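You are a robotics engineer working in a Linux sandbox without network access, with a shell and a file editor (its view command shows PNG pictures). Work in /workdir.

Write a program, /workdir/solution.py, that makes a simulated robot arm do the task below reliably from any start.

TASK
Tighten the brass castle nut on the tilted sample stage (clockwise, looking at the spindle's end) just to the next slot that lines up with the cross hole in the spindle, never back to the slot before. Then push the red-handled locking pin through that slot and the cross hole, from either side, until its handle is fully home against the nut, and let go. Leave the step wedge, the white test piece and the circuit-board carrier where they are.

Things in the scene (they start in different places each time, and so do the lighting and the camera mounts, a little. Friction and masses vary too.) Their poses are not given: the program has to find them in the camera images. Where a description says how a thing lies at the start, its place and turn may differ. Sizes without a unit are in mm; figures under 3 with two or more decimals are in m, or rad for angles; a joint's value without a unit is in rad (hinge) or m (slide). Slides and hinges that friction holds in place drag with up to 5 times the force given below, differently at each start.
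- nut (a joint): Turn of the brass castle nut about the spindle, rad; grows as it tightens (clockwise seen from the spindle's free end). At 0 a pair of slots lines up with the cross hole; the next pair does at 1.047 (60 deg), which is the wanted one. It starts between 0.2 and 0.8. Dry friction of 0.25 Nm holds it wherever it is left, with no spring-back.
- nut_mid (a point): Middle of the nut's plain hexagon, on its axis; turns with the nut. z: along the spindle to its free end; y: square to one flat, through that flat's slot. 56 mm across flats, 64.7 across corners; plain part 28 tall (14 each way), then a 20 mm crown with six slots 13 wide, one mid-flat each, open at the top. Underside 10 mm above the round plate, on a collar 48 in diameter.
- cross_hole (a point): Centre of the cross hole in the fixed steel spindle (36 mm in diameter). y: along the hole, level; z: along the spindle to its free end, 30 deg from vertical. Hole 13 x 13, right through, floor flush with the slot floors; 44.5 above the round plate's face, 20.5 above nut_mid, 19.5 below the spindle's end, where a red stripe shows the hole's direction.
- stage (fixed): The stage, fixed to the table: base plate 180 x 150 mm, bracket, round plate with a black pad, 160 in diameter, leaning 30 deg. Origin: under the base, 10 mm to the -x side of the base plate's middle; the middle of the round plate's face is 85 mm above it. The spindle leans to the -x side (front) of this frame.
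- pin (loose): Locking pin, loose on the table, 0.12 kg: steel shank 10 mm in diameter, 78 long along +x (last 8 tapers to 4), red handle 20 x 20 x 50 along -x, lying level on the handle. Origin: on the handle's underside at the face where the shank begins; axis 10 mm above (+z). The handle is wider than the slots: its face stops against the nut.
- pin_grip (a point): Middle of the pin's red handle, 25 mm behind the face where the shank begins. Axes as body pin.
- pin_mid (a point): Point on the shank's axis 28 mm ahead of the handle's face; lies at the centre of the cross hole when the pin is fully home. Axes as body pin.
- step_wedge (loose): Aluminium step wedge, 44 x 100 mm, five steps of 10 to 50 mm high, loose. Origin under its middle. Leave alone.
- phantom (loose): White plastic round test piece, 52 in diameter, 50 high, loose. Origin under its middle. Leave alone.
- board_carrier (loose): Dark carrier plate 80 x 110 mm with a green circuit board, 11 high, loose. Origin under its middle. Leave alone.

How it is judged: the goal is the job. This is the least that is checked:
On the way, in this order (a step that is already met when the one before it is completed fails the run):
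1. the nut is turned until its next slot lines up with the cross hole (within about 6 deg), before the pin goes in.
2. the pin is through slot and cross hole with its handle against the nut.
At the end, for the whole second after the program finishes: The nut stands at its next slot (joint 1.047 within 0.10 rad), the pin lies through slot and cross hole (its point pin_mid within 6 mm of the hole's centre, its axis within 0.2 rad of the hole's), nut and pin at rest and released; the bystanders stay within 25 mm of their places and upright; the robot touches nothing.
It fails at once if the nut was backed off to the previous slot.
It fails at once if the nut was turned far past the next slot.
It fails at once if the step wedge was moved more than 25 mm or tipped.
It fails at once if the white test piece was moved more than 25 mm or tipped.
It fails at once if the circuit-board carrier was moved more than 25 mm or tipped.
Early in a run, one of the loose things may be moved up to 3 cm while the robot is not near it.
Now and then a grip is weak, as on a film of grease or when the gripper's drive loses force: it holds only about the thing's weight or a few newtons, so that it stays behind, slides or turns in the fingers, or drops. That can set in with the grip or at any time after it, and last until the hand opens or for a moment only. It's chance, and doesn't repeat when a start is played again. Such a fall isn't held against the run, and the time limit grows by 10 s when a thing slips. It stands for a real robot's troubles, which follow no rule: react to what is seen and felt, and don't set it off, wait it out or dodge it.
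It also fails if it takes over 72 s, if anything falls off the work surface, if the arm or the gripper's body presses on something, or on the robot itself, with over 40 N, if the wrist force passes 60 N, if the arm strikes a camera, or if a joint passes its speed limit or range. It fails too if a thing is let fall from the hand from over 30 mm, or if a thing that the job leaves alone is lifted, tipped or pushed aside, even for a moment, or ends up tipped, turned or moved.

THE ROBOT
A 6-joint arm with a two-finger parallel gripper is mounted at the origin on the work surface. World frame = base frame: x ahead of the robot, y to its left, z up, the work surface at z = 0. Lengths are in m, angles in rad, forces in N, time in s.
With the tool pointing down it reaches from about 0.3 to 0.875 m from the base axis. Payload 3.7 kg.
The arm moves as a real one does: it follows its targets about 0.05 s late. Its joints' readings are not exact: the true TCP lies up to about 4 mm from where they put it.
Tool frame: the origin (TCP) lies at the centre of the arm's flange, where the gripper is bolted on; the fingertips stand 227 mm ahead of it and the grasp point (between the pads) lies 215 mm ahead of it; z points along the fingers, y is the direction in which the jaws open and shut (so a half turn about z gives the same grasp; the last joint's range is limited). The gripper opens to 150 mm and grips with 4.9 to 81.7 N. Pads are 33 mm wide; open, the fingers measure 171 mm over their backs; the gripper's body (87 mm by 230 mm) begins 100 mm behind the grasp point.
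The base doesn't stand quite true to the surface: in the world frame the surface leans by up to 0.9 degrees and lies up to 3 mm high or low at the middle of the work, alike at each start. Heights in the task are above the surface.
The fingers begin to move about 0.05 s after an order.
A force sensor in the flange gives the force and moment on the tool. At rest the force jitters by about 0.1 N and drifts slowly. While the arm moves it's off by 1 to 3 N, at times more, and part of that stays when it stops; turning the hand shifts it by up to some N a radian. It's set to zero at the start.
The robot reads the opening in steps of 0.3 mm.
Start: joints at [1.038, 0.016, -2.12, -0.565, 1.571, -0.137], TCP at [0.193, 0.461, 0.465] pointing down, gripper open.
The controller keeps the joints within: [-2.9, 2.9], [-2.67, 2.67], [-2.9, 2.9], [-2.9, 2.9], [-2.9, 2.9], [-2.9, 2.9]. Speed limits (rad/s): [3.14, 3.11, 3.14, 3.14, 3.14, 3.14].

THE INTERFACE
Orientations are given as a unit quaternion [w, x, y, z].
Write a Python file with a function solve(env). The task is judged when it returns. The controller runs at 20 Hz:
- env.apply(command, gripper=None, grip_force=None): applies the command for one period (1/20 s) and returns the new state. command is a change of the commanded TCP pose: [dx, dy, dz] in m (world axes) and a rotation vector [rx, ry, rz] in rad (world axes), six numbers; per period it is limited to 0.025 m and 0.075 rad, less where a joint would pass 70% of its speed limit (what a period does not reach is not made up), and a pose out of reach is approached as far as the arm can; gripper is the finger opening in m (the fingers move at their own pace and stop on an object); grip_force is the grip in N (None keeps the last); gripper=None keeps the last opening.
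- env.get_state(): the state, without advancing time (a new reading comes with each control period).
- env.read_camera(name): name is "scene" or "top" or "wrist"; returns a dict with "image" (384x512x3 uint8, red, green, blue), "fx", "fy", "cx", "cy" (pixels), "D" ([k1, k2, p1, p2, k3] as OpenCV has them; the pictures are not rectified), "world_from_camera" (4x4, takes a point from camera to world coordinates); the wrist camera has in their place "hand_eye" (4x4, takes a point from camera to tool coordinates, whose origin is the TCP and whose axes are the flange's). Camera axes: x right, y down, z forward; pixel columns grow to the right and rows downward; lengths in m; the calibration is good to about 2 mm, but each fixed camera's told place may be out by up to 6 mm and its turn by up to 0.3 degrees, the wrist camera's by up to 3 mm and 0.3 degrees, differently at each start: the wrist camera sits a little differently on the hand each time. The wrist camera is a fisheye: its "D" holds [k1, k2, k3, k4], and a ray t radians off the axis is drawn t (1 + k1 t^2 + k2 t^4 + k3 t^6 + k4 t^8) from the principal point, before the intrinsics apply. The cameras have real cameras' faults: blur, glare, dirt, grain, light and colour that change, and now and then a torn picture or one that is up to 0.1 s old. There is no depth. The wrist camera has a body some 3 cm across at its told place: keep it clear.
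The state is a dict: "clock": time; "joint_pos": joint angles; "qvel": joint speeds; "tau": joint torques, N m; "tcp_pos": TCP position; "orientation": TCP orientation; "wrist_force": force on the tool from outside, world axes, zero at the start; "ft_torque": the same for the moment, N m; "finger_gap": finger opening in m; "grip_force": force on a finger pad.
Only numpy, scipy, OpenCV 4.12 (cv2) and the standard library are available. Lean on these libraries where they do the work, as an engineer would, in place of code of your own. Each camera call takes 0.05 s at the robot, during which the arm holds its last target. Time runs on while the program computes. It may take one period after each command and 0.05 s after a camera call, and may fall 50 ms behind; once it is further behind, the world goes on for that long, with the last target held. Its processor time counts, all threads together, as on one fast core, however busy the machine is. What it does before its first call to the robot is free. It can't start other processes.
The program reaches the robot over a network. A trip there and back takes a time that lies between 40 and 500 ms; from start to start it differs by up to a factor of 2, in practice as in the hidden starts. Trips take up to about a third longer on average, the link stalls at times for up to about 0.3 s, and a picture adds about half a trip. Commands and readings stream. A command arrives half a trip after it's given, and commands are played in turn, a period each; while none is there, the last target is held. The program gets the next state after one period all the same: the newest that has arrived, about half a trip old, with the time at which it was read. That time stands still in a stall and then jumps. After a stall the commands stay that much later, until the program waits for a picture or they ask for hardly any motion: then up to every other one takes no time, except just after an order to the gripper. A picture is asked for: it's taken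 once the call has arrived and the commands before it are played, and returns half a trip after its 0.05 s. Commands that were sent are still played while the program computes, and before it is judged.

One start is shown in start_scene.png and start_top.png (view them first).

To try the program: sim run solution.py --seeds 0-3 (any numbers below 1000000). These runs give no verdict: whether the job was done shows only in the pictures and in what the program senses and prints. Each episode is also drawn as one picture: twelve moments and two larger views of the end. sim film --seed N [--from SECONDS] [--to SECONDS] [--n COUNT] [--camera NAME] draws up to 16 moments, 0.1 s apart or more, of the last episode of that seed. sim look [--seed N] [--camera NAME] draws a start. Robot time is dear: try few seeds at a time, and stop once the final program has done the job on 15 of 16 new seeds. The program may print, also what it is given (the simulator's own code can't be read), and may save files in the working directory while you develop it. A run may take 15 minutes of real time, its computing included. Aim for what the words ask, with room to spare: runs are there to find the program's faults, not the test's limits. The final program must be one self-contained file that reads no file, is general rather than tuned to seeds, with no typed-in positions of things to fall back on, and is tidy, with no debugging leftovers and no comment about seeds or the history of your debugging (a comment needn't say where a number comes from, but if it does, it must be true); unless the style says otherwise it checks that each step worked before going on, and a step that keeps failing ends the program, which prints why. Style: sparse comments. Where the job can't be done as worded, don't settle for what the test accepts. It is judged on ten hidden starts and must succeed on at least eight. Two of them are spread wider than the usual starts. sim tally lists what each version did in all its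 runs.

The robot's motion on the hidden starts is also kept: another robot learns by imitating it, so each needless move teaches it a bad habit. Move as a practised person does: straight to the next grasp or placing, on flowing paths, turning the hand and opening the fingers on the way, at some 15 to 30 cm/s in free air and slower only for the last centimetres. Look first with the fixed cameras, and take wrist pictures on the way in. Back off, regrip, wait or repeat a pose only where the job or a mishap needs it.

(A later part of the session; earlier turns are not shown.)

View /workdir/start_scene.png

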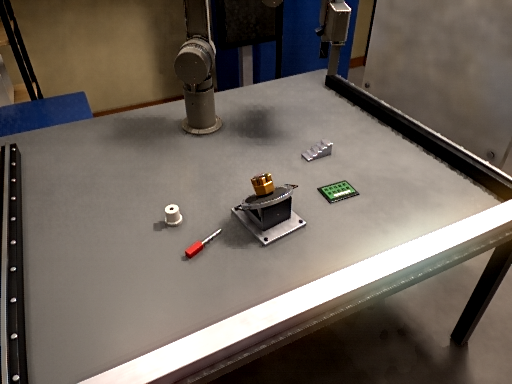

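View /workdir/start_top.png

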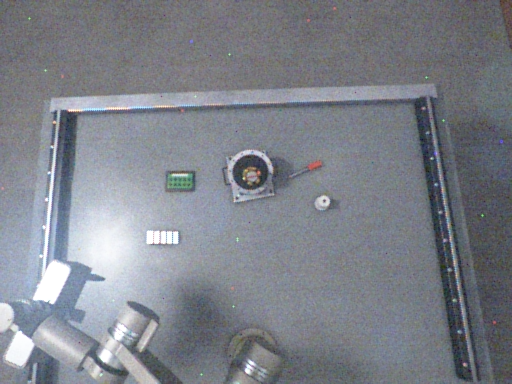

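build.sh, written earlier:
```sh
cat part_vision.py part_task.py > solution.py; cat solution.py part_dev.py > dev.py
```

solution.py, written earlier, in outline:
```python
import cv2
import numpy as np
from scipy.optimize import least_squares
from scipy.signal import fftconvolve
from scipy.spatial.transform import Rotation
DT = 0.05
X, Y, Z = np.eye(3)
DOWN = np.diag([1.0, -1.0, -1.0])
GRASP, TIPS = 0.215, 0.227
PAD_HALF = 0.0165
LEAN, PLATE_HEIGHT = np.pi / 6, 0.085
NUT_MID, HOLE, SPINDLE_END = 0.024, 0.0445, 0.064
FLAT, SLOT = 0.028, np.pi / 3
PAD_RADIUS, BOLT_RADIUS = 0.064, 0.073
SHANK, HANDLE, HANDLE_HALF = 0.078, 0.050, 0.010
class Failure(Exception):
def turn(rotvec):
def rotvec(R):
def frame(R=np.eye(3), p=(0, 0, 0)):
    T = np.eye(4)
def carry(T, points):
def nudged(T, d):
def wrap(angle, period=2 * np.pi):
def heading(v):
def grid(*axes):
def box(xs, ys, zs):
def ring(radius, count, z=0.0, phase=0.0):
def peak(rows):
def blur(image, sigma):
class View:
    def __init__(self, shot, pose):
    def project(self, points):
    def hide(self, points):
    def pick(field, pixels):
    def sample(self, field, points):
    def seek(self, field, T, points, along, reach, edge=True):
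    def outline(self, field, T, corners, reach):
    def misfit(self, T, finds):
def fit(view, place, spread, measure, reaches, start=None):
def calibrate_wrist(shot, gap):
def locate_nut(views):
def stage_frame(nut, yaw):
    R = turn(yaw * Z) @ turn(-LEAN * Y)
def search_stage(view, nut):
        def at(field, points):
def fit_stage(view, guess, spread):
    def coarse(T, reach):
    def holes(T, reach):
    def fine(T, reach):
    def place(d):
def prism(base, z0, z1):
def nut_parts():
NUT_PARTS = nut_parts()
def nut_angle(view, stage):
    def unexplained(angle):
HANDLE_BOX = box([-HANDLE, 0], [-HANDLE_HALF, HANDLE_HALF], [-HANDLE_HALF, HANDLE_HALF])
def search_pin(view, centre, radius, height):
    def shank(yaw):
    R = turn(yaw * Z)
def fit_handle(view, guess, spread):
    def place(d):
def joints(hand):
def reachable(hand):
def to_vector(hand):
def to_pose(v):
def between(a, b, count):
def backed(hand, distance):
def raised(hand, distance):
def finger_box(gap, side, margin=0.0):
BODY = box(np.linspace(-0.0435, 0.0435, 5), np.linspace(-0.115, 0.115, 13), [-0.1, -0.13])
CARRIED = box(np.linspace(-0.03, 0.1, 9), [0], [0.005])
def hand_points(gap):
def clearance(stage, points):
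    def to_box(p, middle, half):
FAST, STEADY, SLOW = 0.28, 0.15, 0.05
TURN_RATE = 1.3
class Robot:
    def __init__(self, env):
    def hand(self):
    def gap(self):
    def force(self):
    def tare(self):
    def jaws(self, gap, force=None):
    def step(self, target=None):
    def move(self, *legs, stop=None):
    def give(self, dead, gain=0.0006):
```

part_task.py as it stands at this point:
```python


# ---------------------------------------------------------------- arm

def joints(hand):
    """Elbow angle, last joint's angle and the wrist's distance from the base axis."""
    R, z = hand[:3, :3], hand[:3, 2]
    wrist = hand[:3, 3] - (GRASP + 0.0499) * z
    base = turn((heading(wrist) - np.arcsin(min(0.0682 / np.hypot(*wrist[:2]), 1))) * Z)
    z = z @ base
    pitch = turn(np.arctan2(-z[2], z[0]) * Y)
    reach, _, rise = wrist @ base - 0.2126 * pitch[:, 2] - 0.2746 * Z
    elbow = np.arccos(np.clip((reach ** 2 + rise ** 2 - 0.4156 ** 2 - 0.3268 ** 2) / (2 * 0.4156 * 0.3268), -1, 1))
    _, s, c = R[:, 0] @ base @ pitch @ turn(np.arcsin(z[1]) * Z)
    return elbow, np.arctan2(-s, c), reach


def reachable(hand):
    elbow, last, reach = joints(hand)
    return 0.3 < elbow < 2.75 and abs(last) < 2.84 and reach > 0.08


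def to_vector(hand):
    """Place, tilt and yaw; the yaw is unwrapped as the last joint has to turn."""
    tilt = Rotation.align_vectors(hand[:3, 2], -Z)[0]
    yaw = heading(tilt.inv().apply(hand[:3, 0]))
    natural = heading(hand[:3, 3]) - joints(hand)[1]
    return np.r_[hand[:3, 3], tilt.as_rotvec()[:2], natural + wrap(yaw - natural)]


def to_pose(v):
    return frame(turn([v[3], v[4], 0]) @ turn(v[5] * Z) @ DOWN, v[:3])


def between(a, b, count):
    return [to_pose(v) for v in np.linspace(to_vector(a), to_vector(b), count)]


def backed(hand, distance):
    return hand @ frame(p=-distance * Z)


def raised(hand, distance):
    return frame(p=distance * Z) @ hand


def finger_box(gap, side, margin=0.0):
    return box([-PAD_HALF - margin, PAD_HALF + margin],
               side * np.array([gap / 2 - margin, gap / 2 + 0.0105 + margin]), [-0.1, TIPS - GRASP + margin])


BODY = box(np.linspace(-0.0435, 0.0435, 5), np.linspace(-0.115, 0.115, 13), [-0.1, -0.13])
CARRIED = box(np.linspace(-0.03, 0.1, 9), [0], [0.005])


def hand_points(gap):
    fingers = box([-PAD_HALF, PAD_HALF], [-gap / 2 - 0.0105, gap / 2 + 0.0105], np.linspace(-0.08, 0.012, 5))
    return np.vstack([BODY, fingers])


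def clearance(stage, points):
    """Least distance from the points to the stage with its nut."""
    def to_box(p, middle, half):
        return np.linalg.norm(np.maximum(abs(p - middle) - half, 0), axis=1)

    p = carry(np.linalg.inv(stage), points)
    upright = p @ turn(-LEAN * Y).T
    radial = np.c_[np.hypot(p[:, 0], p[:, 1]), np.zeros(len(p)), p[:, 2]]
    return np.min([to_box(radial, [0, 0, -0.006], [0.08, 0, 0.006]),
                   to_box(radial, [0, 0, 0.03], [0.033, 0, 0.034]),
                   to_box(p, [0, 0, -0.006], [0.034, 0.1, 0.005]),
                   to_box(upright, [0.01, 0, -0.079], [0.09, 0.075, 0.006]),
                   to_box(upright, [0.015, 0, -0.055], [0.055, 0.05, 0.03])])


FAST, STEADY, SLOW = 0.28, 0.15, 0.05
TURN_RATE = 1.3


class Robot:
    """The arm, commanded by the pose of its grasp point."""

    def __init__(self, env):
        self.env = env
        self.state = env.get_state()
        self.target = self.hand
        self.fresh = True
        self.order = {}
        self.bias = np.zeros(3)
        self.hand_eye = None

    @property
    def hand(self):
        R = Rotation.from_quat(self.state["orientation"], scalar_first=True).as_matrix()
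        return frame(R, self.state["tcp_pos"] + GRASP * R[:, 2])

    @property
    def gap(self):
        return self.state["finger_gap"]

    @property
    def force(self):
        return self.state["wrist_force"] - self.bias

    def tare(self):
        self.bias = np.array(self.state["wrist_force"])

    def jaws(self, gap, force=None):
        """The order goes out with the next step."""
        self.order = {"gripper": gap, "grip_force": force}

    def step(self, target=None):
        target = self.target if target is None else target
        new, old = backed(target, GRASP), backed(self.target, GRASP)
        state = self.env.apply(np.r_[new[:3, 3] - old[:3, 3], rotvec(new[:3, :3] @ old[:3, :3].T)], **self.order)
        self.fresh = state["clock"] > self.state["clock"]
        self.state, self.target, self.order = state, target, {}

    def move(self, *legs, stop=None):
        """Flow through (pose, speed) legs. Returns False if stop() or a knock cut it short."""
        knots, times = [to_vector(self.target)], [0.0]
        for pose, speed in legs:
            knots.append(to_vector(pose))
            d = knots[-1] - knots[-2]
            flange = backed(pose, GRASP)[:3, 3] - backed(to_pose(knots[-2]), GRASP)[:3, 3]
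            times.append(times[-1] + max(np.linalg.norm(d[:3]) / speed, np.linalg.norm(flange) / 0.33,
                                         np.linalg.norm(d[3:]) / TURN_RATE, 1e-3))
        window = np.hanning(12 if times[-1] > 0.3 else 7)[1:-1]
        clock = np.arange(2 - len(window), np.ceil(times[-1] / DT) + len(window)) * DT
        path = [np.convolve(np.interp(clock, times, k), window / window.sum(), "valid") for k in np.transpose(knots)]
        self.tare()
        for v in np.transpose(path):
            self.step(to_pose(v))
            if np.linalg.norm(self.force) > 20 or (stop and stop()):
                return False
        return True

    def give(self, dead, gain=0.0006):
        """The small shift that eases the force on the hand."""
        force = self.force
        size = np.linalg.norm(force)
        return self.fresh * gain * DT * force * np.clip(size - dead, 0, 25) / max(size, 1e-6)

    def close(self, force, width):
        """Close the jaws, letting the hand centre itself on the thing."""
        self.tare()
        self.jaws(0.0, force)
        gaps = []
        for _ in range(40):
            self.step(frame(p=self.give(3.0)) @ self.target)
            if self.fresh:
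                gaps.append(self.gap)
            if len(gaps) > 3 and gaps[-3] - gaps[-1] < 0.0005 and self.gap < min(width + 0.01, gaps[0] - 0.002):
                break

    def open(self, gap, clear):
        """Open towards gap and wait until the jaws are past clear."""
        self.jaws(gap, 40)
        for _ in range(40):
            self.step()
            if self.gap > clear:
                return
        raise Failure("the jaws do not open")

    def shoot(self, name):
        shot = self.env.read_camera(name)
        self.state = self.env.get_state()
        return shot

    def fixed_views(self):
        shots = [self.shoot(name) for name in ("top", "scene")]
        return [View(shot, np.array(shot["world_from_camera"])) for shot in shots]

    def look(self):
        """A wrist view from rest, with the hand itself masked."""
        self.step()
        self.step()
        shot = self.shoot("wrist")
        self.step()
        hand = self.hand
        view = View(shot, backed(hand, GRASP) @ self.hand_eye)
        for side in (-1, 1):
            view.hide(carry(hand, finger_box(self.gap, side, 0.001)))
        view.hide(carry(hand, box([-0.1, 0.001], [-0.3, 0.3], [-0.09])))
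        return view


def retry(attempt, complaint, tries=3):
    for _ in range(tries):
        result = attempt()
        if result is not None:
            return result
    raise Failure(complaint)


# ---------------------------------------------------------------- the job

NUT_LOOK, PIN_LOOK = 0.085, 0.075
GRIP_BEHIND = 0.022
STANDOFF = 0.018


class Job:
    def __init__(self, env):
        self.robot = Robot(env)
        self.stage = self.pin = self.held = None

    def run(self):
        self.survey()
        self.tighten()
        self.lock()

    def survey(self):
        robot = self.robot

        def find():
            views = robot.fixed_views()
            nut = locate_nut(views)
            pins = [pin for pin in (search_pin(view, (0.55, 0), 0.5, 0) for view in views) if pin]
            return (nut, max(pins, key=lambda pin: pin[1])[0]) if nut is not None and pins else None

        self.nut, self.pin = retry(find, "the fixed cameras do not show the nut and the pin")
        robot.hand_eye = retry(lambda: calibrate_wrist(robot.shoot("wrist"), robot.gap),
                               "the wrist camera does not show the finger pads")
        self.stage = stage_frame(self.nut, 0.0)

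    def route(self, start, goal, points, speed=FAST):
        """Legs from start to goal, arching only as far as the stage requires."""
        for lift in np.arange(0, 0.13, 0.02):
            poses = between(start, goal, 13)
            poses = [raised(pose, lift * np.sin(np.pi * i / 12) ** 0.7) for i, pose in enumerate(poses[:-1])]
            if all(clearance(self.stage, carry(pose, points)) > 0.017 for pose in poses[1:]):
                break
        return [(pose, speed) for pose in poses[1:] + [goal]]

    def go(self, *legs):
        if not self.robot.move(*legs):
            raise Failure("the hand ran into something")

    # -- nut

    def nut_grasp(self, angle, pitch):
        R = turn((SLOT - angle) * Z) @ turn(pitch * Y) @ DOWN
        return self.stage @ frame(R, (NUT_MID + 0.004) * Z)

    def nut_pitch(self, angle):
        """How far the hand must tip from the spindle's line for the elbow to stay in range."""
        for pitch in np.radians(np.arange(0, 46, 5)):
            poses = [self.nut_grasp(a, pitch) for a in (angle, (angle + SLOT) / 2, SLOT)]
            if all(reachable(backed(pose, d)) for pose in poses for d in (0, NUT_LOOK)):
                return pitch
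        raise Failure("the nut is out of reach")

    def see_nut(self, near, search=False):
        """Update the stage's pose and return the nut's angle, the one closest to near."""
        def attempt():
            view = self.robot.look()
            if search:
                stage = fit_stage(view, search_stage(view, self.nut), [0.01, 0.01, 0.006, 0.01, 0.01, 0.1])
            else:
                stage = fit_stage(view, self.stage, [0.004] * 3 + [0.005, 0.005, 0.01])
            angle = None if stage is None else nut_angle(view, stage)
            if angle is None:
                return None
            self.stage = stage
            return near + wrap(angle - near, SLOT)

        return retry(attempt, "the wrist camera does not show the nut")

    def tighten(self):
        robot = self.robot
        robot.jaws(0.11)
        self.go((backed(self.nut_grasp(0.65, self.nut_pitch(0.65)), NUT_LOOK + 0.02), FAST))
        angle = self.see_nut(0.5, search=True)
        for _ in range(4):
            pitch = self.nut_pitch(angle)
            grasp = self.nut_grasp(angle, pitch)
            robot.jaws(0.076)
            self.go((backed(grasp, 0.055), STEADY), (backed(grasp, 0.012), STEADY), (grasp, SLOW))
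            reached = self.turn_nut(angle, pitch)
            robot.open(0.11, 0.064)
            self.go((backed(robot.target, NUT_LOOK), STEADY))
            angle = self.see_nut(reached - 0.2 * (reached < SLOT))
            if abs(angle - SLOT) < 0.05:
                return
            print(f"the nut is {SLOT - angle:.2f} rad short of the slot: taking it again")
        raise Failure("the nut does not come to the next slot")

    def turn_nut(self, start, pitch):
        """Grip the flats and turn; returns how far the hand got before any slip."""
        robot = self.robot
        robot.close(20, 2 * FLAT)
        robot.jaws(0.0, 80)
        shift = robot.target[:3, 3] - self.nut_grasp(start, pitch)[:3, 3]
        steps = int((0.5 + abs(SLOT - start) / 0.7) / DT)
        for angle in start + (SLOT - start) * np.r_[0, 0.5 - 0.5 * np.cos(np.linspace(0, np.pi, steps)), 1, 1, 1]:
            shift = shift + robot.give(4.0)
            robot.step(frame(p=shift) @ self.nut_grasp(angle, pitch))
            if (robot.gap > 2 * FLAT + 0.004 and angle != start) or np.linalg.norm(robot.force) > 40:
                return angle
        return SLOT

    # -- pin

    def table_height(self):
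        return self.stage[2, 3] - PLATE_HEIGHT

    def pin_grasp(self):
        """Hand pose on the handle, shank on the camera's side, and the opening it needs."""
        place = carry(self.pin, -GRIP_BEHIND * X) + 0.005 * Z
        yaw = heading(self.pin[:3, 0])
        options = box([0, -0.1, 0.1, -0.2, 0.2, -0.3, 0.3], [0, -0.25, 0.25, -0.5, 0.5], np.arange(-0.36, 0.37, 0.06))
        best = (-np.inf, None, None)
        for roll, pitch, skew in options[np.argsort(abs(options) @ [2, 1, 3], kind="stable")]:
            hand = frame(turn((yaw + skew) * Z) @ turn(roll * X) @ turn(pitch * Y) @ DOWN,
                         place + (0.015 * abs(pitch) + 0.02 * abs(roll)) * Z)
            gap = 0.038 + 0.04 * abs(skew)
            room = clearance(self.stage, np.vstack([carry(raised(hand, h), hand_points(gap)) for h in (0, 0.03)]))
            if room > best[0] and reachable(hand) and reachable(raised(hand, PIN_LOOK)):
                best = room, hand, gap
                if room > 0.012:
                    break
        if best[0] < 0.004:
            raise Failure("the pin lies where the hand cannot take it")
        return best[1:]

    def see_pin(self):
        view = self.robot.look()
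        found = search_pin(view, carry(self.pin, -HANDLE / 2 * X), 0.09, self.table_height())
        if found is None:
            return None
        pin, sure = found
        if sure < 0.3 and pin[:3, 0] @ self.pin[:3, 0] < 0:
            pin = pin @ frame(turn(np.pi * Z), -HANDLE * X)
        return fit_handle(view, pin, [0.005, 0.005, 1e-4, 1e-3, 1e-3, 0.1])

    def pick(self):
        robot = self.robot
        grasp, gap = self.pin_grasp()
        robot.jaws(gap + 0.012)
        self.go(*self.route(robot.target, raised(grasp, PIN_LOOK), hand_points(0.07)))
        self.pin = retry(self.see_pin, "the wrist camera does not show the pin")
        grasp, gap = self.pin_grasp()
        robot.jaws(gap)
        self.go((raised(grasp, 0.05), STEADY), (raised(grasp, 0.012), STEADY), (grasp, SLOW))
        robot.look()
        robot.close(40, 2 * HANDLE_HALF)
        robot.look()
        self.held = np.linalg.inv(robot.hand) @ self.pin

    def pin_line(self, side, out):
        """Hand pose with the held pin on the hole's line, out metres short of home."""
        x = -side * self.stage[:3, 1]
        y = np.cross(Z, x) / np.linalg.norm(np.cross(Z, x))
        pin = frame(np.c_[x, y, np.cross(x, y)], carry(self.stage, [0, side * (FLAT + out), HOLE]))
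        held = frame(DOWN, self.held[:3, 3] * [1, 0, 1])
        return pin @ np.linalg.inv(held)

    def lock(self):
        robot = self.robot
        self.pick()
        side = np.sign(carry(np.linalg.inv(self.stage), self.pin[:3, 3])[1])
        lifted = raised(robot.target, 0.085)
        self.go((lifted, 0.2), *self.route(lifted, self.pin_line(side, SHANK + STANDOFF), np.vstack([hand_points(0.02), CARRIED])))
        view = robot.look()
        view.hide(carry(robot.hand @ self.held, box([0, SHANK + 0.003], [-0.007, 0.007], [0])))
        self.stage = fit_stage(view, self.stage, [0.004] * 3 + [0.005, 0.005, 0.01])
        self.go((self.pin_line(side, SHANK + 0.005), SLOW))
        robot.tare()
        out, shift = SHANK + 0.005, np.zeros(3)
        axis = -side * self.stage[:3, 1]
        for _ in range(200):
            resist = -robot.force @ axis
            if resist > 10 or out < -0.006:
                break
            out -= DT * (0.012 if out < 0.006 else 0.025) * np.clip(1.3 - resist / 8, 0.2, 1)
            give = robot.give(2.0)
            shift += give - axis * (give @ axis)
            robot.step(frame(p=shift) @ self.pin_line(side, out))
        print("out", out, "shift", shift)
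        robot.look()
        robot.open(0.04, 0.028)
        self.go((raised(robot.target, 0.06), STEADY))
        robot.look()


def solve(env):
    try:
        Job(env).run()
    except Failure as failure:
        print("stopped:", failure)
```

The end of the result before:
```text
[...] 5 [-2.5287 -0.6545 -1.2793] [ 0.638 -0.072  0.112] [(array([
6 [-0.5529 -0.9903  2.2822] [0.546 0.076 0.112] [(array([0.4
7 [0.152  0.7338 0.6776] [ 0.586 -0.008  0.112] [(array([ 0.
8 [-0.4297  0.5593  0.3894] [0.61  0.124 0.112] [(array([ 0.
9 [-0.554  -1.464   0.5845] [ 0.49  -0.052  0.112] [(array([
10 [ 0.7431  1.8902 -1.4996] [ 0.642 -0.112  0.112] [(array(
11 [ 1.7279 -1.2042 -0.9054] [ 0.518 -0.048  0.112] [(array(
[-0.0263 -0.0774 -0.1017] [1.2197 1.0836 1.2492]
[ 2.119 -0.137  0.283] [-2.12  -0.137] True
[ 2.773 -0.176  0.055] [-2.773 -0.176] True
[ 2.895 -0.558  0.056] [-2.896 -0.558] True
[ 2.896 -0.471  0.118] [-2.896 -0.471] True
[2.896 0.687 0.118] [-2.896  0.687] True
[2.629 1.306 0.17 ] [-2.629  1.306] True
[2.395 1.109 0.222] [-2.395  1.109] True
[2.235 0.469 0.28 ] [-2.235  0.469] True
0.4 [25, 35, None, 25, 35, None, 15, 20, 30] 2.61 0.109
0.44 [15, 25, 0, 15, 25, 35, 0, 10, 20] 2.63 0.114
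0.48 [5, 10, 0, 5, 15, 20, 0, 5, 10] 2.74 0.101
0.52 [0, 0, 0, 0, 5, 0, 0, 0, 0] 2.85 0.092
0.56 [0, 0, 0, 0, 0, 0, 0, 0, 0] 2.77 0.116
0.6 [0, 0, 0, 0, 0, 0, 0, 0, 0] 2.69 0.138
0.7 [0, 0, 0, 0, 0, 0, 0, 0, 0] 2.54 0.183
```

```bash
cd /workdir; sim run dev.py --seeds 0; cat > show.py <<'E'
import sys,pickle,glob
from solution import *
np.set_printoptions(precision=2,suppress=True,linewidth=200,floatmode='fixed')
def load(i): 
    f=sorted(glob.glob('data/r_*'))[int(i)] if len(str(i))<4 else i
    return pickle.load(open(f,'rb'))
def hand(s):
    R=Rotation.from_quat(s['orientation'],scalar_first=True).as_matrix();return frame(R,s['tcp_pos']+GRASP*R[:,2])
def notes(L):
    for n,t,k,i,r in L['notes']:
        if isinstance(r,np.ndarray) and r.shape==(4,4): r=(r[:3,3]*1000,np.degrees(rotvec(r[:3,:3]@turn(LEAN*Y) if n=='fit_stage' else r[:3,:3])))
        if n=='pin_grasp': r=(to_vector(r[0])[3:],r[1])
        if n not in('look','move'): print('%.2f'%t,n,k,i,r)
def steps(L,a,b,st=1):
    for s,T,o in [x for x in L['steps'] if a<=x[0]['clock']<=b][::st]:
        H=hand(s);R=H[:3,:3]
        print('%.2f'%s['clock'],'p',H[:3,3]*1000,'e',(H[:3,3]-T[:3,3])@R*1000,np.degrees(rotvec(R@T[:3,:3].T))@R,'F',s['wrist_force']@R,'Mz %.2f'%(s['ft_torque']@R[:,2]),'g %.1f %.0f'%(s['finger_gap']*1000,s['grip_force']),o or '')
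def sheet(L,name='a',f=2.6):
    ims=[cv2.resize(c['image'][100:270,170:360],None,fx=f,fy=f,interpolation=cv2.INTER_CUBIC) for n,c,s in L['pics'] if n=='wrist'][1:]
    ims+=[ims[0]*0]*(-len(ims)%4)
    cv2.imwrite(f'pics/{name}.png',np.vstack([np.hstack(ims[i:i+4]) for i in range(0,len(ims),4)])[...,::-1])
if __name__=='__main__':
    L=load(sys.argv[1])
    if len(sys.argv)>2: steps(L,float(sys.argv[2]),float(sys.argv[3]),int(sys.argv[4]) if len(sys.argv)>4 else 1)
    else: notes(L);sheet(L)
E
python3 show.py -1
```

View /workdir/pics/a.png

```text
seed 0: ran (13.41 s)
  peaks (forces smoothed over 0.04 s; joint_speed as a share of its limit): {'wrist_N': 32.81, 'joint_speed': 0.38}
  printed:
    stopped: the hand ran into something
    /workdir/data/r_1799213821_6367.pkl
seed 0 drawn, picture: /workdir/pics/film_15_0.png
1 run
0.00 locate_nut 1 0 [ 0.53 -0.02  0.11]
0.00 calibrate_wrist 2 0 (array([ 72.76, -18.34,  19.98]), array([-9.96, -9.96, 89.64]))
0.00 nut_pitch 2 0 0.08726646259971647
3.25 fit_stage 3 53 (array([536.63, -31.79,  86.62]), array([ -0.30,  -0.11, -16.48]))
3.25 nut_angle 3 53 0.28204937212377545
3.25 nut_pitch 3 53 0.08726646259971647
4.55 close 3 87 None
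4.55 turn_nut 3 122 1.0471975511965976
6.69 open 3 126 None
8.24 fit_stage 4 150 (array([536.45, -31.18,  85.96]), array([ -0.35,  -0.14, -16.51]))
8.24 nut_angle 4 150 0.0009895816643911758
8.24 pin_grasp 4 150 (array([ 0.09,  0.03, -2.81]), np.float64(0.038))
10.99 fit_handle 5 202 (array([ 545.83, -243.81,   10.95]), array([  -0.00,    0.01, -159.48]))
10.99 pin_grasp 5 202 (array([ 0.00,  0.00, -2.78]), np.float64(0.038))
```

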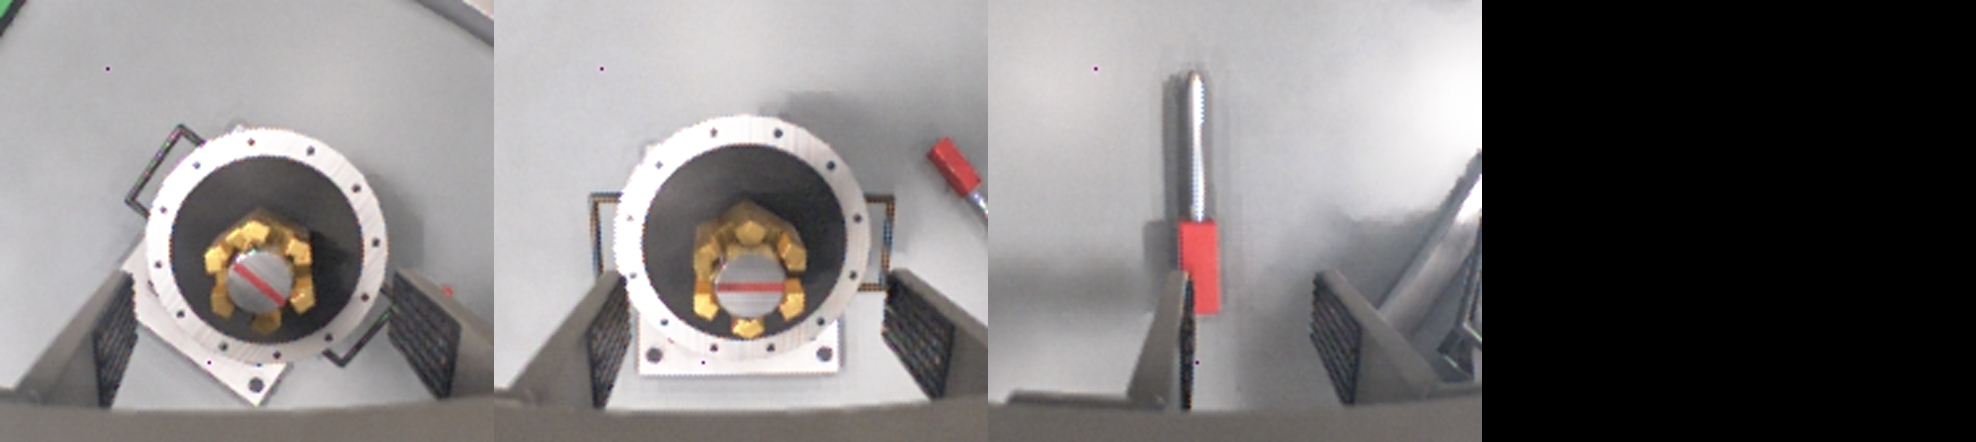

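```bash
cd /workdir; python3 show.py -1 2.9 8.3 2; python3 show.py -1 10.8 14
```

View /workdir/pics/film_15_0.png

```text
2.90 p [481.20 -16.48 203.93] e [-1.16 -0.43 -0.44] [-0.03 -0.17  0.04] F [3.86 5.69 0.27] Mz 0.05 g 110.1 0 
3.00 p [482.27 -17.00 204.53] e [-0.23  0.51 -0.52] [-0.05  0.02  0.07] F [3.73 4.68 0.01] Mz 0.05 g 110.1 0 
3.25 p [482.41 -16.18 204.64] e [ 0.25 -0.18 -0.58] [-0.01  0.06 -0.02] F [3.95 4.97 0.18] Mz 0.05 g 110.1 0 
3.35 p [482.60 -16.17 204.86] e [ 0.53 -0.06 -1.32] [0.07 0.15 0.05] F [ 3.61  4.93 -0.02] Mz 0.04 g 110.1 0 
3.45 p [483.06 -16.20 204.98] e [ 1.11  0.29 -4.91] [0.54 0.52 0.47] F [ 3.13  4.65 -0.84] Mz 0.05 g 100.3 0 
3.55 p [484.65 -16.90 202.62] e [  1.60   1.49 -10.88] [1.25 1.08 1.18] F [ 2.80  4.77 -0.54] Mz 0.04 g 83.6 0 
3.65 p [488.01 -17.33 194.99] e [  1.63   2.44 -15.69] [1.86 1.51 1.76] F [ 2.66  4.35 -0.67] Mz 0.04 g 76.9 0 
3.75 p [492.86 -17.31 182.16] e [  1.08   2.21 -16.86] [1.81 1.40 1.65] F [2.76 4.11 0.43] Mz 0.04 g 76.2 0 
3.85 p [498.37 -17.13 166.94] e [  0.61   0.51 -15.81] [1.20 0.85 0.94] F [3.15 4.76 0.12] Mz 0.02 g 75.9 0 
3.94 p [503.73 -17.87 153.60] e [  0.63  -0.84 -16.14] [0.58 0.38 0.29] F [2.43 2.98 1.14] Mz 0.03 g 75.9 0 
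4.04 p [509.51 -19.92 140.10] e [  0.56  -1.50 -13.99] [ 0.19  0.07 -0.09] F [2.81 4.06 0.97] Mz 0.04 g 75.9 0 
4.14 p [514.44 -22.06 129.27] e [  0.59  -1.61 -11.13] [ 0.09  0.02 -0.16] F [2.52 4.64 0.95] Mz 0.04 g 75.9 0 
4.24 p [518.49 -24.33 120.07] e [ 0.29 -1.38 -6.49] [ 0.07 -0.03 -0.14] F [2.89 5.37 0.90] Mz 0.04 g 75.9 0 
4.34 p [521.07 -25.72 114.43] e [ 0.19 -1.21 -3.09] [ 0.07 -0.03 -0.12] F [1.68 3.76 1.69] Mz 0.03 g 75.9 0 
4.45 p [522.64 -26.75 112.10] e [ 0.35 -0.56 -1.34] [ 0.02  0.03 -0.07] F [2.71 4.01 1.47] Mz 0.04 g 75.9 0 
4.55 p [523.29 -27.26 111.56] e [ 0.50 -0.07 -0.69] [-0.02  0.07 -0.03] F [2.98 4.38 0.59] Mz 0.04 g 75.9 0 
4.65 p [523.42 -27.45 111.61] e [ 0.53  0.16 -0.65] [-0.03  0.09 -0.01] F [2.63 4.26 0.53] Mz 0.04 g 75.9 0 
4.74 p [523.41 -27.52 111.61] e [ 0.49  0.22 -0.63] [-0.03  0.09 -0.01] F [2.45 4.30 0.40] Mz 0.04 g 68.9 0 
4.84 p [523.34 -27.30 111.49] e [ 0.50 -0.04 -0.60] [ 0.02  0.11 -0.02] F [-1.55  0.75 -3.73] Mz -0.08 g 56.1 20 
4.94 p [523.35 -27.31 111.49] e [ 0.66  0.11 -0.40] [ 0.02  0.11 -0.03] F [-0.76  0.71 -5.93] Mz -0.01 g 56.1 20 
5.05 p [523.35 -27.34 111.52] e [ 0.74  0.24 -0.27] [ 0.01  0.11 -0.03] F [ 1.14  1.97 -0.39] Mz -0.18 g 55.8 80 
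5.15 p [523.34 -27.33 111.51] e [ 0.74  0.23 -0.27] [-0.03  0.11 -0.51] F [2.46 2.46 1.78] Mz -0.18 g 55.8 80 
5.24 p [523.34 -27.33 111.51] e [ 0.74  0.22 -0.27] [-0.15  0.11 -1.63] F [3.08 3.37 1.81] Mz -0.51 g 55.8 80 
5.35 p [523.33 -27.33 111.49] e [ 0.73  0.19 -0.26] [-0.27  0.14 -2.47] F [ 3.66  3.97 -3.69] Mz -0.55 g 55.8 80 
5.45 p [523.31 -27.31 111.49] e [ 0.73  0.14 -0.25] [-0.34  0.15 -3.32] F [6.81 6.22 1.09] Mz -0.55 g 55.8 80 
5.54 p [523.31 -27.30 111.49] e [ 0.70  0.08 -0.27] [-0.41  0.15 -4.31] F [7.95 5.86 2.62] Mz -0.53 g 55.8 80 
5.64 p [523.31 -27.30 111.50] e [ 0.66  0.02 -0.30] [-0.45  0.15 -4.90] F [7.41 4.96 2.02] Mz -0.53 g 55.8 80 
5.75 p [523.31 -27.28 111.49] e [ 0.65 -0.07 -0.30] [-0.44  0.15 -4.93] F [8.34 4.99 1.53] Mz -0.52 g 55.8 80 
5.85 p [523.32 -27.26 111.47] e [ 0.62 -0.14 -0.29] [-0.44  0.14 -5.06] F [ 4.90  3.38 -1.58] Mz -0.51 g 55.8 80 
5.95 p [523.33 -27.25 111.47] e [ 0.62 -0.20 -0.28] [-0.43  0.14 -4.98] F [ 4.79  3.85 -2.21] Mz -0.51 g 55.8 80 
6.05 p [523.32 -27.22 111.46] e [ 0.58 -0.28 -0.28] [-0.39  0.13 -4.67] F [ 4.16  3.45 -2.50] Mz -0.51 g 55.8 80 
6.14 p [523.31 -27.21 111.45] e [ 0.56 -0.33 -0.27] [-0.36  0.13 -4.50] F [ 4.69  3.52 -2.53] Mz -0.49 g 55.8 80 
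6.24 p [523.32 -27.19 111.43] e [ 0.53 -0.40 -0.23] [-0.29  0.12 -3.77] F [ 4.57  3.91 -5.71] Mz -0.49 g 55.8 80 
6.35 p [523.33 -27.18 111.44] e [ 0.51 -0.50 -0.06] [-0.18  0.10 -2.65] F [ 6.08  3.43 -5.75] Mz -0.48 g 55.8 80 
6.44 p [523.32 -27.18 111.44] e [ 0.47 -0.55  0.03] [-0.10  0.09 -1.86] F [ 6.85  3.08 -2.48] Mz -0.47 g 55.8 80 
6.55 p [523.32 -27.18 111.43] e [ 0.44 -0.57  0.03] [ 0.01  0.07 -0.66] F [ 7.79  2.62 -1.03] Mz -0.46 g 55.8 80 
6.65 p [523.31 -27.17 111.44] e [ 0.44 -0.57  0.02] [ 0.07  0.06 -0.08] F [8.99 0.99 3.20] Mz -0.45 g 55.8 80 
6.74 p [523.31 -27.18 111.44] e [ 0.42 -0.57  0.01] [ 0.08  0.06 -0.04] F [9.19 0.42 4.36] Mz -0.45 g 55.8 80 {'gripper': 0.11, 'grip_force': 40}
6.85 p [523.16 -27.45 111.40] e [ 0.34 -0.26  0.02] [0.02 0.05 0.03] F [8.68 5.35 0.73] Mz 0.09 g 57.9 0 
6.95 p [522.69 -28.10 111.30] e [0.06 0.49 0.11] [-0.07  0.02  0.11] F [ 7.89  5.40 -0.27] Mz 0.09 g 72.3 0 
7.04 p [522.69 -28.20 111.48] e [0.15 0.58 1.75] [-0.07  0.04  0.09] F [7.90 5.54 0.22] Mz 0.08 g 88.1 0 
7.14 p [522.19 -28.12 112.38] e [0.08 0.65 6.89] [-0.07  0.01  0.08] F [8.05 5.20 0.12] Mz 0.08 g 104.9 0 
7.25 p [519.60 -27.67 116.87] e [-0.35  0.96 13.01] [-0.08 -0.10  0.07] F [7.84 6.15 2.85] Mz 0.09 g 109.5 0 
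7.34 p [515.56 -26.47 125.53] e [-0.47  1.00 17.77] [-0.07 -0.12  0.07] F [8.92 6.37 1.73] Mz 0.09 g 109.8 0 
7.45 p [509.36 -24.56 139.83] e [-0.28  0.99 17.07] [-0.07 -0.07  0.07] F [8.03 5.77 1.54] Mz 0.09 g 110.1 0 
7.55 p [503.32 -22.63 154.14] e [ 0.05  0.93 15.98] [-0.05  0.01  0.07] F [8.35 5.21 1.10] Mz 0.08 g 110.1 0 
7.64 p [497.91 -20.93 166.76] e [ 0.26  0.90 14.07] [-0.05  0.06  0.07] F [8.15 6.01 1.10] Mz 0.08 g 110.1 0 
7.75 p [492.62 -19.21 180.04] e [0.86 0.83 6.75] [-0.03  0.19  0.07] F [8.02 5.99 0.10] Mz 0.09 g 110.1 0 
7.85 p [489.78 -18.24 188.14] e [1.61 0.74 0.57] [-0.00  0.34  0.08] F [8.89 5.85 0.03] Mz 0.09 g 110.1 0 
7.94 p [488.75 -17.78 190.41] e [ 1.58  0.60 -1.68] [0.00 0.32 0.07] F [8.43 5.84 0.60] Mz 0.09 g 110.1 0 
8.05 p [488.28 -17.50 189.32] e [ 0.63  0.46 -0.92] [-0.01  0.13  0.04] F [8.52 5.41 0.93] Mz 0.09 g 110.1 0 
8.29 p [488.06 -17.15 188.00] e [-0.28  0.12  0.15] [-0.02 -0.01 -0.05] F [8.45 5.98 0.36] Mz 0.10 g 110.1 0 {'gripper': np.float64(0.05), 'grip_force': None}
10.99 p [ 562.07 -219.46   91.88] e [0.10 0.45 0.16] [-0.04  0.07 -0.03] F [11.87 -7.20 -0.68] Mz 0.09 g 50.0 0 
11.03 p [ 562.09 -219.47   91.94] e [0.08 0.51 0.02] [-0.06  0.07 -0.02] F [11.89 -7.49 -0.83] Mz 0.09 g 50.0 0 {'gripper': np.float64(0.038), 'grip_force': None}
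11.09 p [ 562.10 -219.49   92.01] e [ 0.06  0.81 -0.45] [-0.15  0.06 -0.00] F [11.84 -7.39 -0.80] Mz 0.10 g 50.0 0 
11.14 p [ 562.07 -219.56   92.02] e [ 0.04  1.55 -1.47] [-0.37  0.07  0.05] F [12.31 -7.48 -0.83] Mz 0.09 g 47.9 0 
11.19 p [ 562.24 -219.98   92.22] e [-0.09  2.60 -3.61] [-0.72  0.06  0.15] F [12.34 -6.96 -0.06] Mz 0.10 g 42.1 0 
11.23 p [ 562.88 -220.92   92.46] e [-0.57  3.78 -6.94] [-1.14 -0.02  0.28] F [12.00 -7.05 -0.63] Mz 0.09 g 39.6 0 
11.28 p [ 563.69 -222.67   91.84] e [ -0.99   4.61 -10.63] [-1.51 -0.12  0.44] F [12.23 -7.46 -0.81] Mz 0.09 g 38.7 0 
11.34 p [ 564.30 -225.31   89.09] e [ -0.96   4.68 -13.35] [-1.68 -0.17  0.52] F [12.22 -6.90 -0.61] Mz 0.10 g 38.1 0 
11.38 p [ 564.71 -227.40   85.88] e [ -0.91   5.14 -16.41] [-1.87 -0.18  0.59] F [12.05 -7.53 -1.31] Mz 0.10 g 38.1 0 
11.44 p [ 565.28 -230.38   79.83] e [ -0.65   3.92 -17.28] [-1.54 -0.17  0.53] F [12.22 -8.56  0.07] Mz 0.09 g 38.1 0 
11.48 p [ 565.57 -232.34   74.52] e [ -0.40   3.21 -19.05] [-1.31 -0.15  0.47] F [12.03 -7.96  0.28] Mz 0.09 g 38.1 0 
11.54 p [ 565.78 -234.50   66.09] e [  0.08   1.58 -17.68] [-0.77 -0.09  0.33] F [11.55 -8.62  0.27] Mz 0.09 g 38.1 0 
11.59 p [ 565.79 -235.72   58.40] e [  0.47   0.61 -16.66] [-0.42 -0.03  0.24] F [12.08 -7.31 -0.88] Mz 0.08 g 38.1 0 
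11.64 p [ 565.74 -236.42   50.81] e [  0.76  -0.02 -15.09] [-0.18  0.02  0.17] F [12.28 -8.36 -1.29] Mz 0.09 g 38.1 0 
11.68 p [ 565.69 -236.70   44.79] e [  0.92  -0.29 -14.23] [-0.09  0.05  0.15] F [11.79 -8.79 -0.79] Mz 0.08 g 38.1 0 
11.74 p [ 565.64 -236.87   37.18] e [  1.03  -0.44 -10.87] [-0.05  0.08  0.13] F [12.15 -9.57  0.25] Mz 0.09 g 38.1 0 
11.78 p [ 565.62 -236.89   32.50] e [ 1.05 -0.46 -9.52] [-0.05  0.09  0.13] F [11.15 -8.75  0.43] Mz 0.08 g 38.1 0 
11.83 p [ 565.66 -236.90   27.79] e [ 1.01 -0.48 -7.32] [-0.05  0.09  0.12] F [12.24 -8.37  0.82] Mz 0.08 g 38.1 0 
11.89 p [ 565.78 -236.84   23.57] e [ 0.88 -0.47 -4.92] [-0.04  0.08  0.10] F [11.25 -9.00  0.67] Mz 0.09 g 38.1 0 
11.94 p [ 565.90 -236.76   20.95] e [ 0.73 -0.43 -3.56] [-0.03  0.07  0.09] F [11.04 -8.15  0.37] Mz 0.08 g 38.1 0 
11.99 p [ 566.05 -236.65   19.14] e [ 0.56 -0.39 -2.56] [-0.02  0.06  0.07] F [11.67 -8.19  0.51] Mz 0.09 g 38.1 0 
12.04 p [ 566.22 -236.70   18.27] e [ 0.41 -0.49 -2.11] [0.05 0.04 0.06] F [ 28.22  10.75 -32.00] Mz 0.47 g 37.8 16
```

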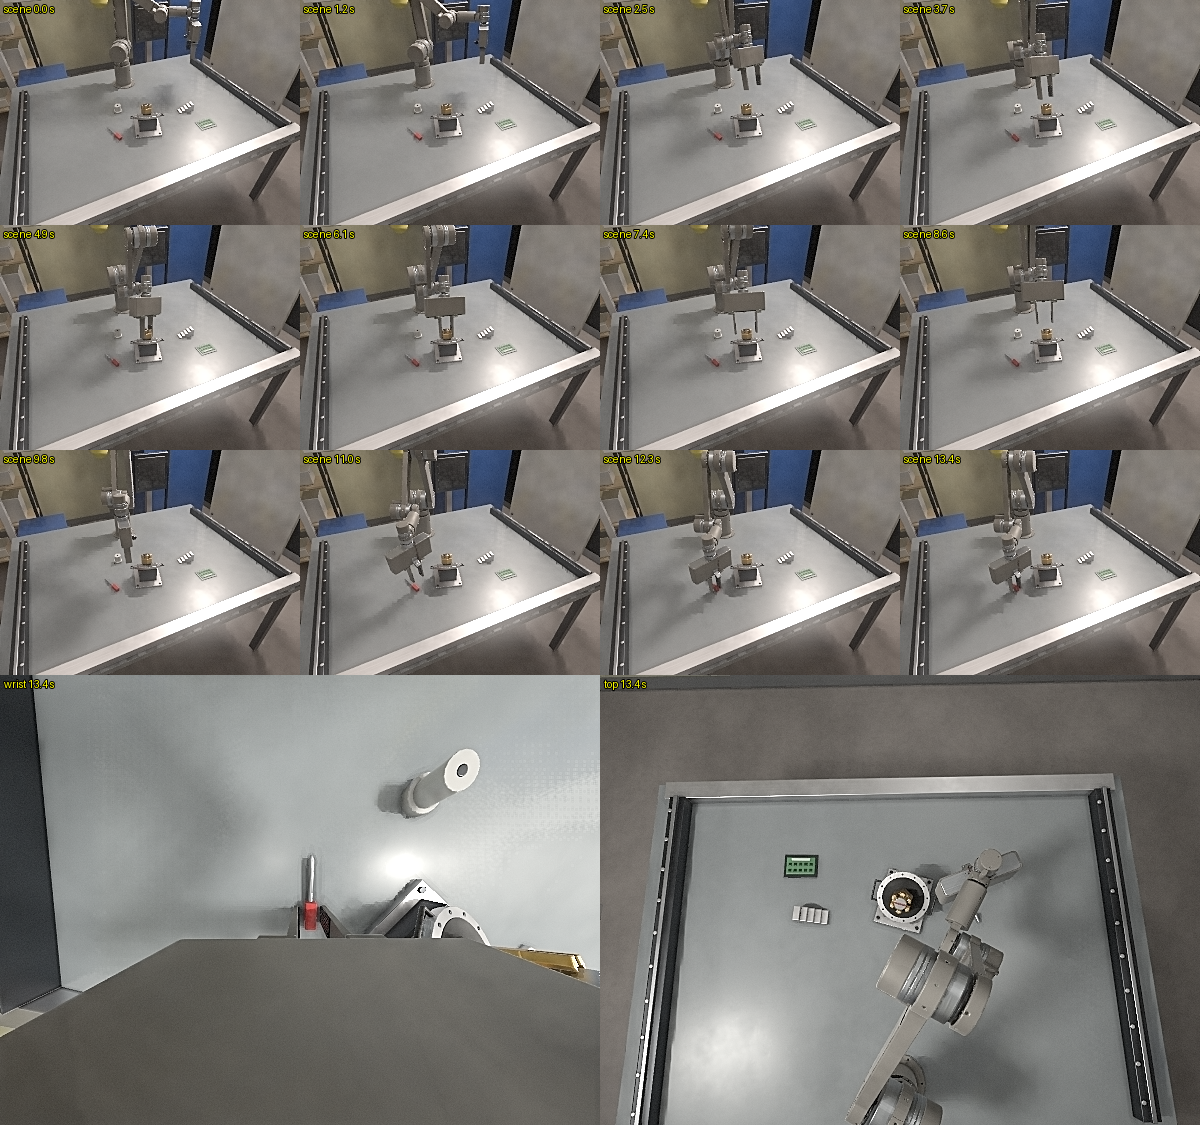

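```bash
cd /workdir; cat > t4.py <<'E'
from show import *
L=load(-1)
he=[n[4] for n in L['notes'] if n[0]=='calibrate_wrist'][0]
ims=[]
for n,t,k,i,T in L['notes']:
    if n not in('fit_stage','fit_handle'):continue
    _,c,s=L['pics'][k]; v=View(c,[m[4] for m in L['notes'] if m[0]=='look' and m[2]==k][0])
    if n=='fit_stage':
        rs=np.arange(.058,.088,.0002)
        P=np.array([ring(r,24,phase=np.pi/24) for r in rs]).transpose(1,0,2)
        g=np.gradient(v.sample(v.grey,carry(T,P)),axis=1)
        print('pad',rs[g[:,:50].argmax(1)]*1000);print('out',rs[90+g[:,90:].argmin(1)]*1000)
        # spindle end
        rs=np.arange(.012,.024,.0002)
        G=grid(np.arange(.1,-.1,-.00025),np.arange(.1,-.1,-.00025),[0])[:,:,0]
        im=v.sample(v.rgb,carry(T,G)).clip(0,255).astype(np.uint8)
        cv2.circle(im,(400,400),320,(0,255,0));ims.append(im)
    else:
        G=grid(np.arange(.11,-.09,-.00025),np.arange(.1,-.1,-.00025),[0])[:,:,0]
        im=v.sample(v.rgb,carry(T,G)).clip(0,255).astype(np.uint8)
        cv2.line(im,(300,440-312),(500,440-312),(0,255,0));ims.append(im)
cv2.imwrite('pics/a.png',np.hstack([i[:800,:800] for i in ims[1:]])[...,::-1])
E
python3 t4.py
```

View /workdir/pics/a.png

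```text
pad [64.60 64.20 63.60 64.00 64.40 63.60 63.80 64.20 63.80 64.20 64.40 64.20 64.00 64.80 64.80 64.20 64.60 64.20 64.40 64.00 64.40 64.40 63.60 64.20]
out [80.60 80.80 81.80 81.80 81.80 81.00 80.80 81.20 87.20 79.80 78.80 78.60 77.20 87.80 85.20 79.60 79.40 87.80 79.60 80.40 79.60 79.80 80.40 80.80]
pad [64.40 64.40 64.20 63.60 63.80 64.20 64.40 64.60 63.80 63.40 64.20 64.20 65.20 64.20 64.20 63.80 64.20 64.60 63.80 64.40 64.40 64.60 64.40 64.60]
out [81.20 81.00 81.20 83.00 82.40 82.00 81.80 80.40 87.20 79.40 78.80 76.20 87.80 77.20 87.60 79.60 78.60 79.60 79.40 80.00 81.00 80.20 80.80 80.40]
```

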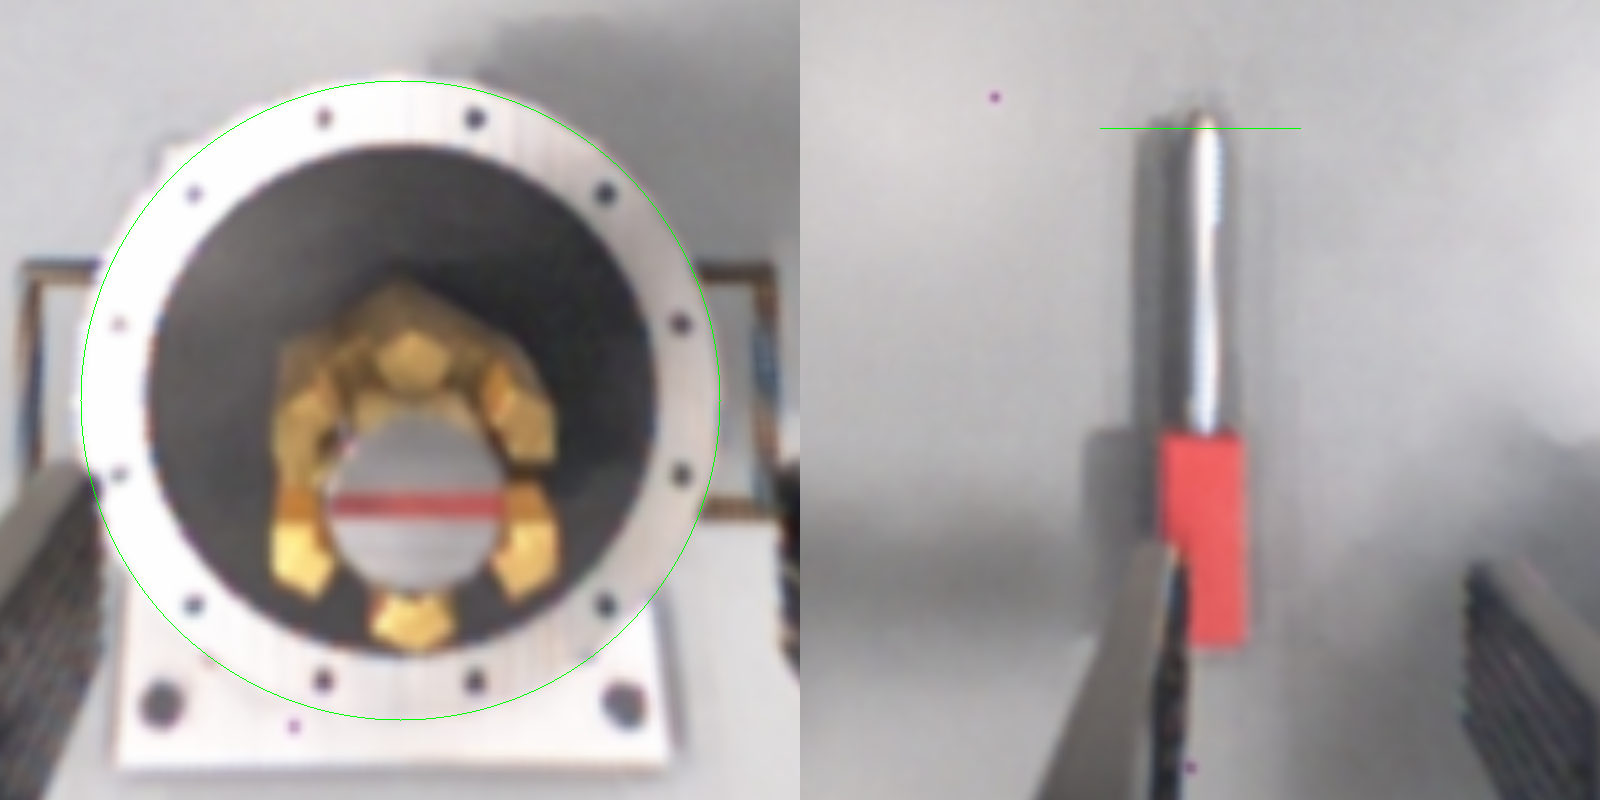

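```bash
cd /workdir; python3 - <<'E'
s=open('part_task.py').read()
s=s.replace("""        window = np.hanning(12 if times[-1] > 0.3 else 7)[1:-1]""","""        window = np.hanning(15 if times[-1] > 0.3 else 7)[1:-1]""")
s=s.replace("""        shot = self.shoot("wrist")
        self.step()
""","""        shot = self.shoot("wrist")
""")
s=s.replace("""        self.go(*self.route(robot.target, raised(grasp, PIN_LOOK), hand_points(0.07)))""","""        self.go(*self.route(robot.target, raised(grasp, PIN_LOOK) @ frame(p=[-0.045, 0.01, 0]), hand_points(0.07)))""")
s=s.replace("0.085, 0.075","0.085, 0.08")
s=s.replace("""        self.go((raised(grasp, 0.05), STEADY), (raised(grasp, 0.012), STEADY), (grasp, SLOW))
        robot.look()
""","""        self.go((raised(grasp, 0.06), STEADY), (raised(grasp, 0.016), STEADY), (raised(grasp, 0.004), SLOW))
        robot.look()
        robot.tare()
        for _ in range(80):
            robot.step(raised(robot.target, -0.0003))
            if robot.force[2] > 4: break
        z = carry(robot.hand, np.vstack([finger_box(gap - 0.004, s) for s in (-1, 1)]))[:, 2].min()
        print("table", z, "vision", self.pin[2, 3] - 0.01, "stage", self.table_height(), self.pin[:2, 3])
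        _LOG['table'] = z
        self.pin[2, 3] = z + 0.01
        self.go((raised(robot.target, 0.0055), SLOW))
        robot.look()
""")
s=s.replace("[0.005, 0.005, 1e-4, 1e-3, 1e-3, 0.1]","[0.005, 0.005, 0.005, 1e-3, 1e-3, 0.1]")
open('part_task.py','w').write(s)
E
sh build.sh; sim run dev.py --seeds 0-3
```

```text
seed 0: ran (27.94 s, 0.18 s of it while the program computed)
  peaks (forces smoothed over 0.04 s; joint_speed as a share of its limit): {'wrist_N': 19.53, 'joint_speed': 0.41}
  printed:
    table 0.00635360843328121 vision 0.00391165062737274 stage 0.001255506206502749 [ 0.5423893  -0.24487309]
    out -0.006426245048591677 shift [-0.00045137  0.00014001  0.00046384]
    /workdir/data/r_1799213937_7232.pkl
seed 1: ran (23.59 s, 0.12 s of it while the program computed)
  peaks (forces smoothed over 0.04 s; joint_speed as a share of its limit): {'wrist_N': 18.47, 'joint_speed': 0.37}
  printed:
    table 0.005640012820551625 vision 0.00043243701899029277 stage 0.0005344617401180779 [ 0.47810167 -0.1929569 ]
    out -0.0022746882047691825 shift [-2.14380255e-04 -4.93478584e-05  8.40782547e-04]
    /workdir/data/r_1799213937_7233.pkl
seed 2: ran (24.92 s, 0.12 s of it while the program computed)
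  peaks (forces smoothed over 0.04 s; joint_speed as a share of its limit): {'wrist_N': 16.44, 'joint_speed': 0.32}
  printed:
    table -0.00033100903091942864 vision -0.0030606444270120034 stage 0.00384257158970909 [0.43574769 0.3289336 ]
    out -0.0035490822422170124 shift [-2.83498882e-05  7.18126425e-06  1.18362441e-04]
    /workdir/data/r_1799213937_7235.pkl
seed 3: ran (22.79 s, 0.18 s of it while the program computed)
  peaks (forces smoothed over 0.04 s; joint_speed as a share of its limit): {'wrist_N': 18.2, 'joint_speed': 0.3}
  printed:
    table 0.006963333351090997 vision -1.465223226107537e-05 stage 0.0026532562865939635 [ 0.41596572 -0.29553653]
    out -0.0019323475076697993 shift [2.12714843e-04 1.61342560e-05 5.04791312e-04]
    /workdir/data/r_1799213937_7237.pkl
seed 0 drawn, picture: /workdir/pics/film_19_0.png
seed 1 drawn, picture: /workdir/pics/film_19_1.png
seed 2 drawn, picture: /workdir/pics/film_19_2.png
seed 3 drawn, picture: /workdir/pics/film_19_3.png
4 run
```

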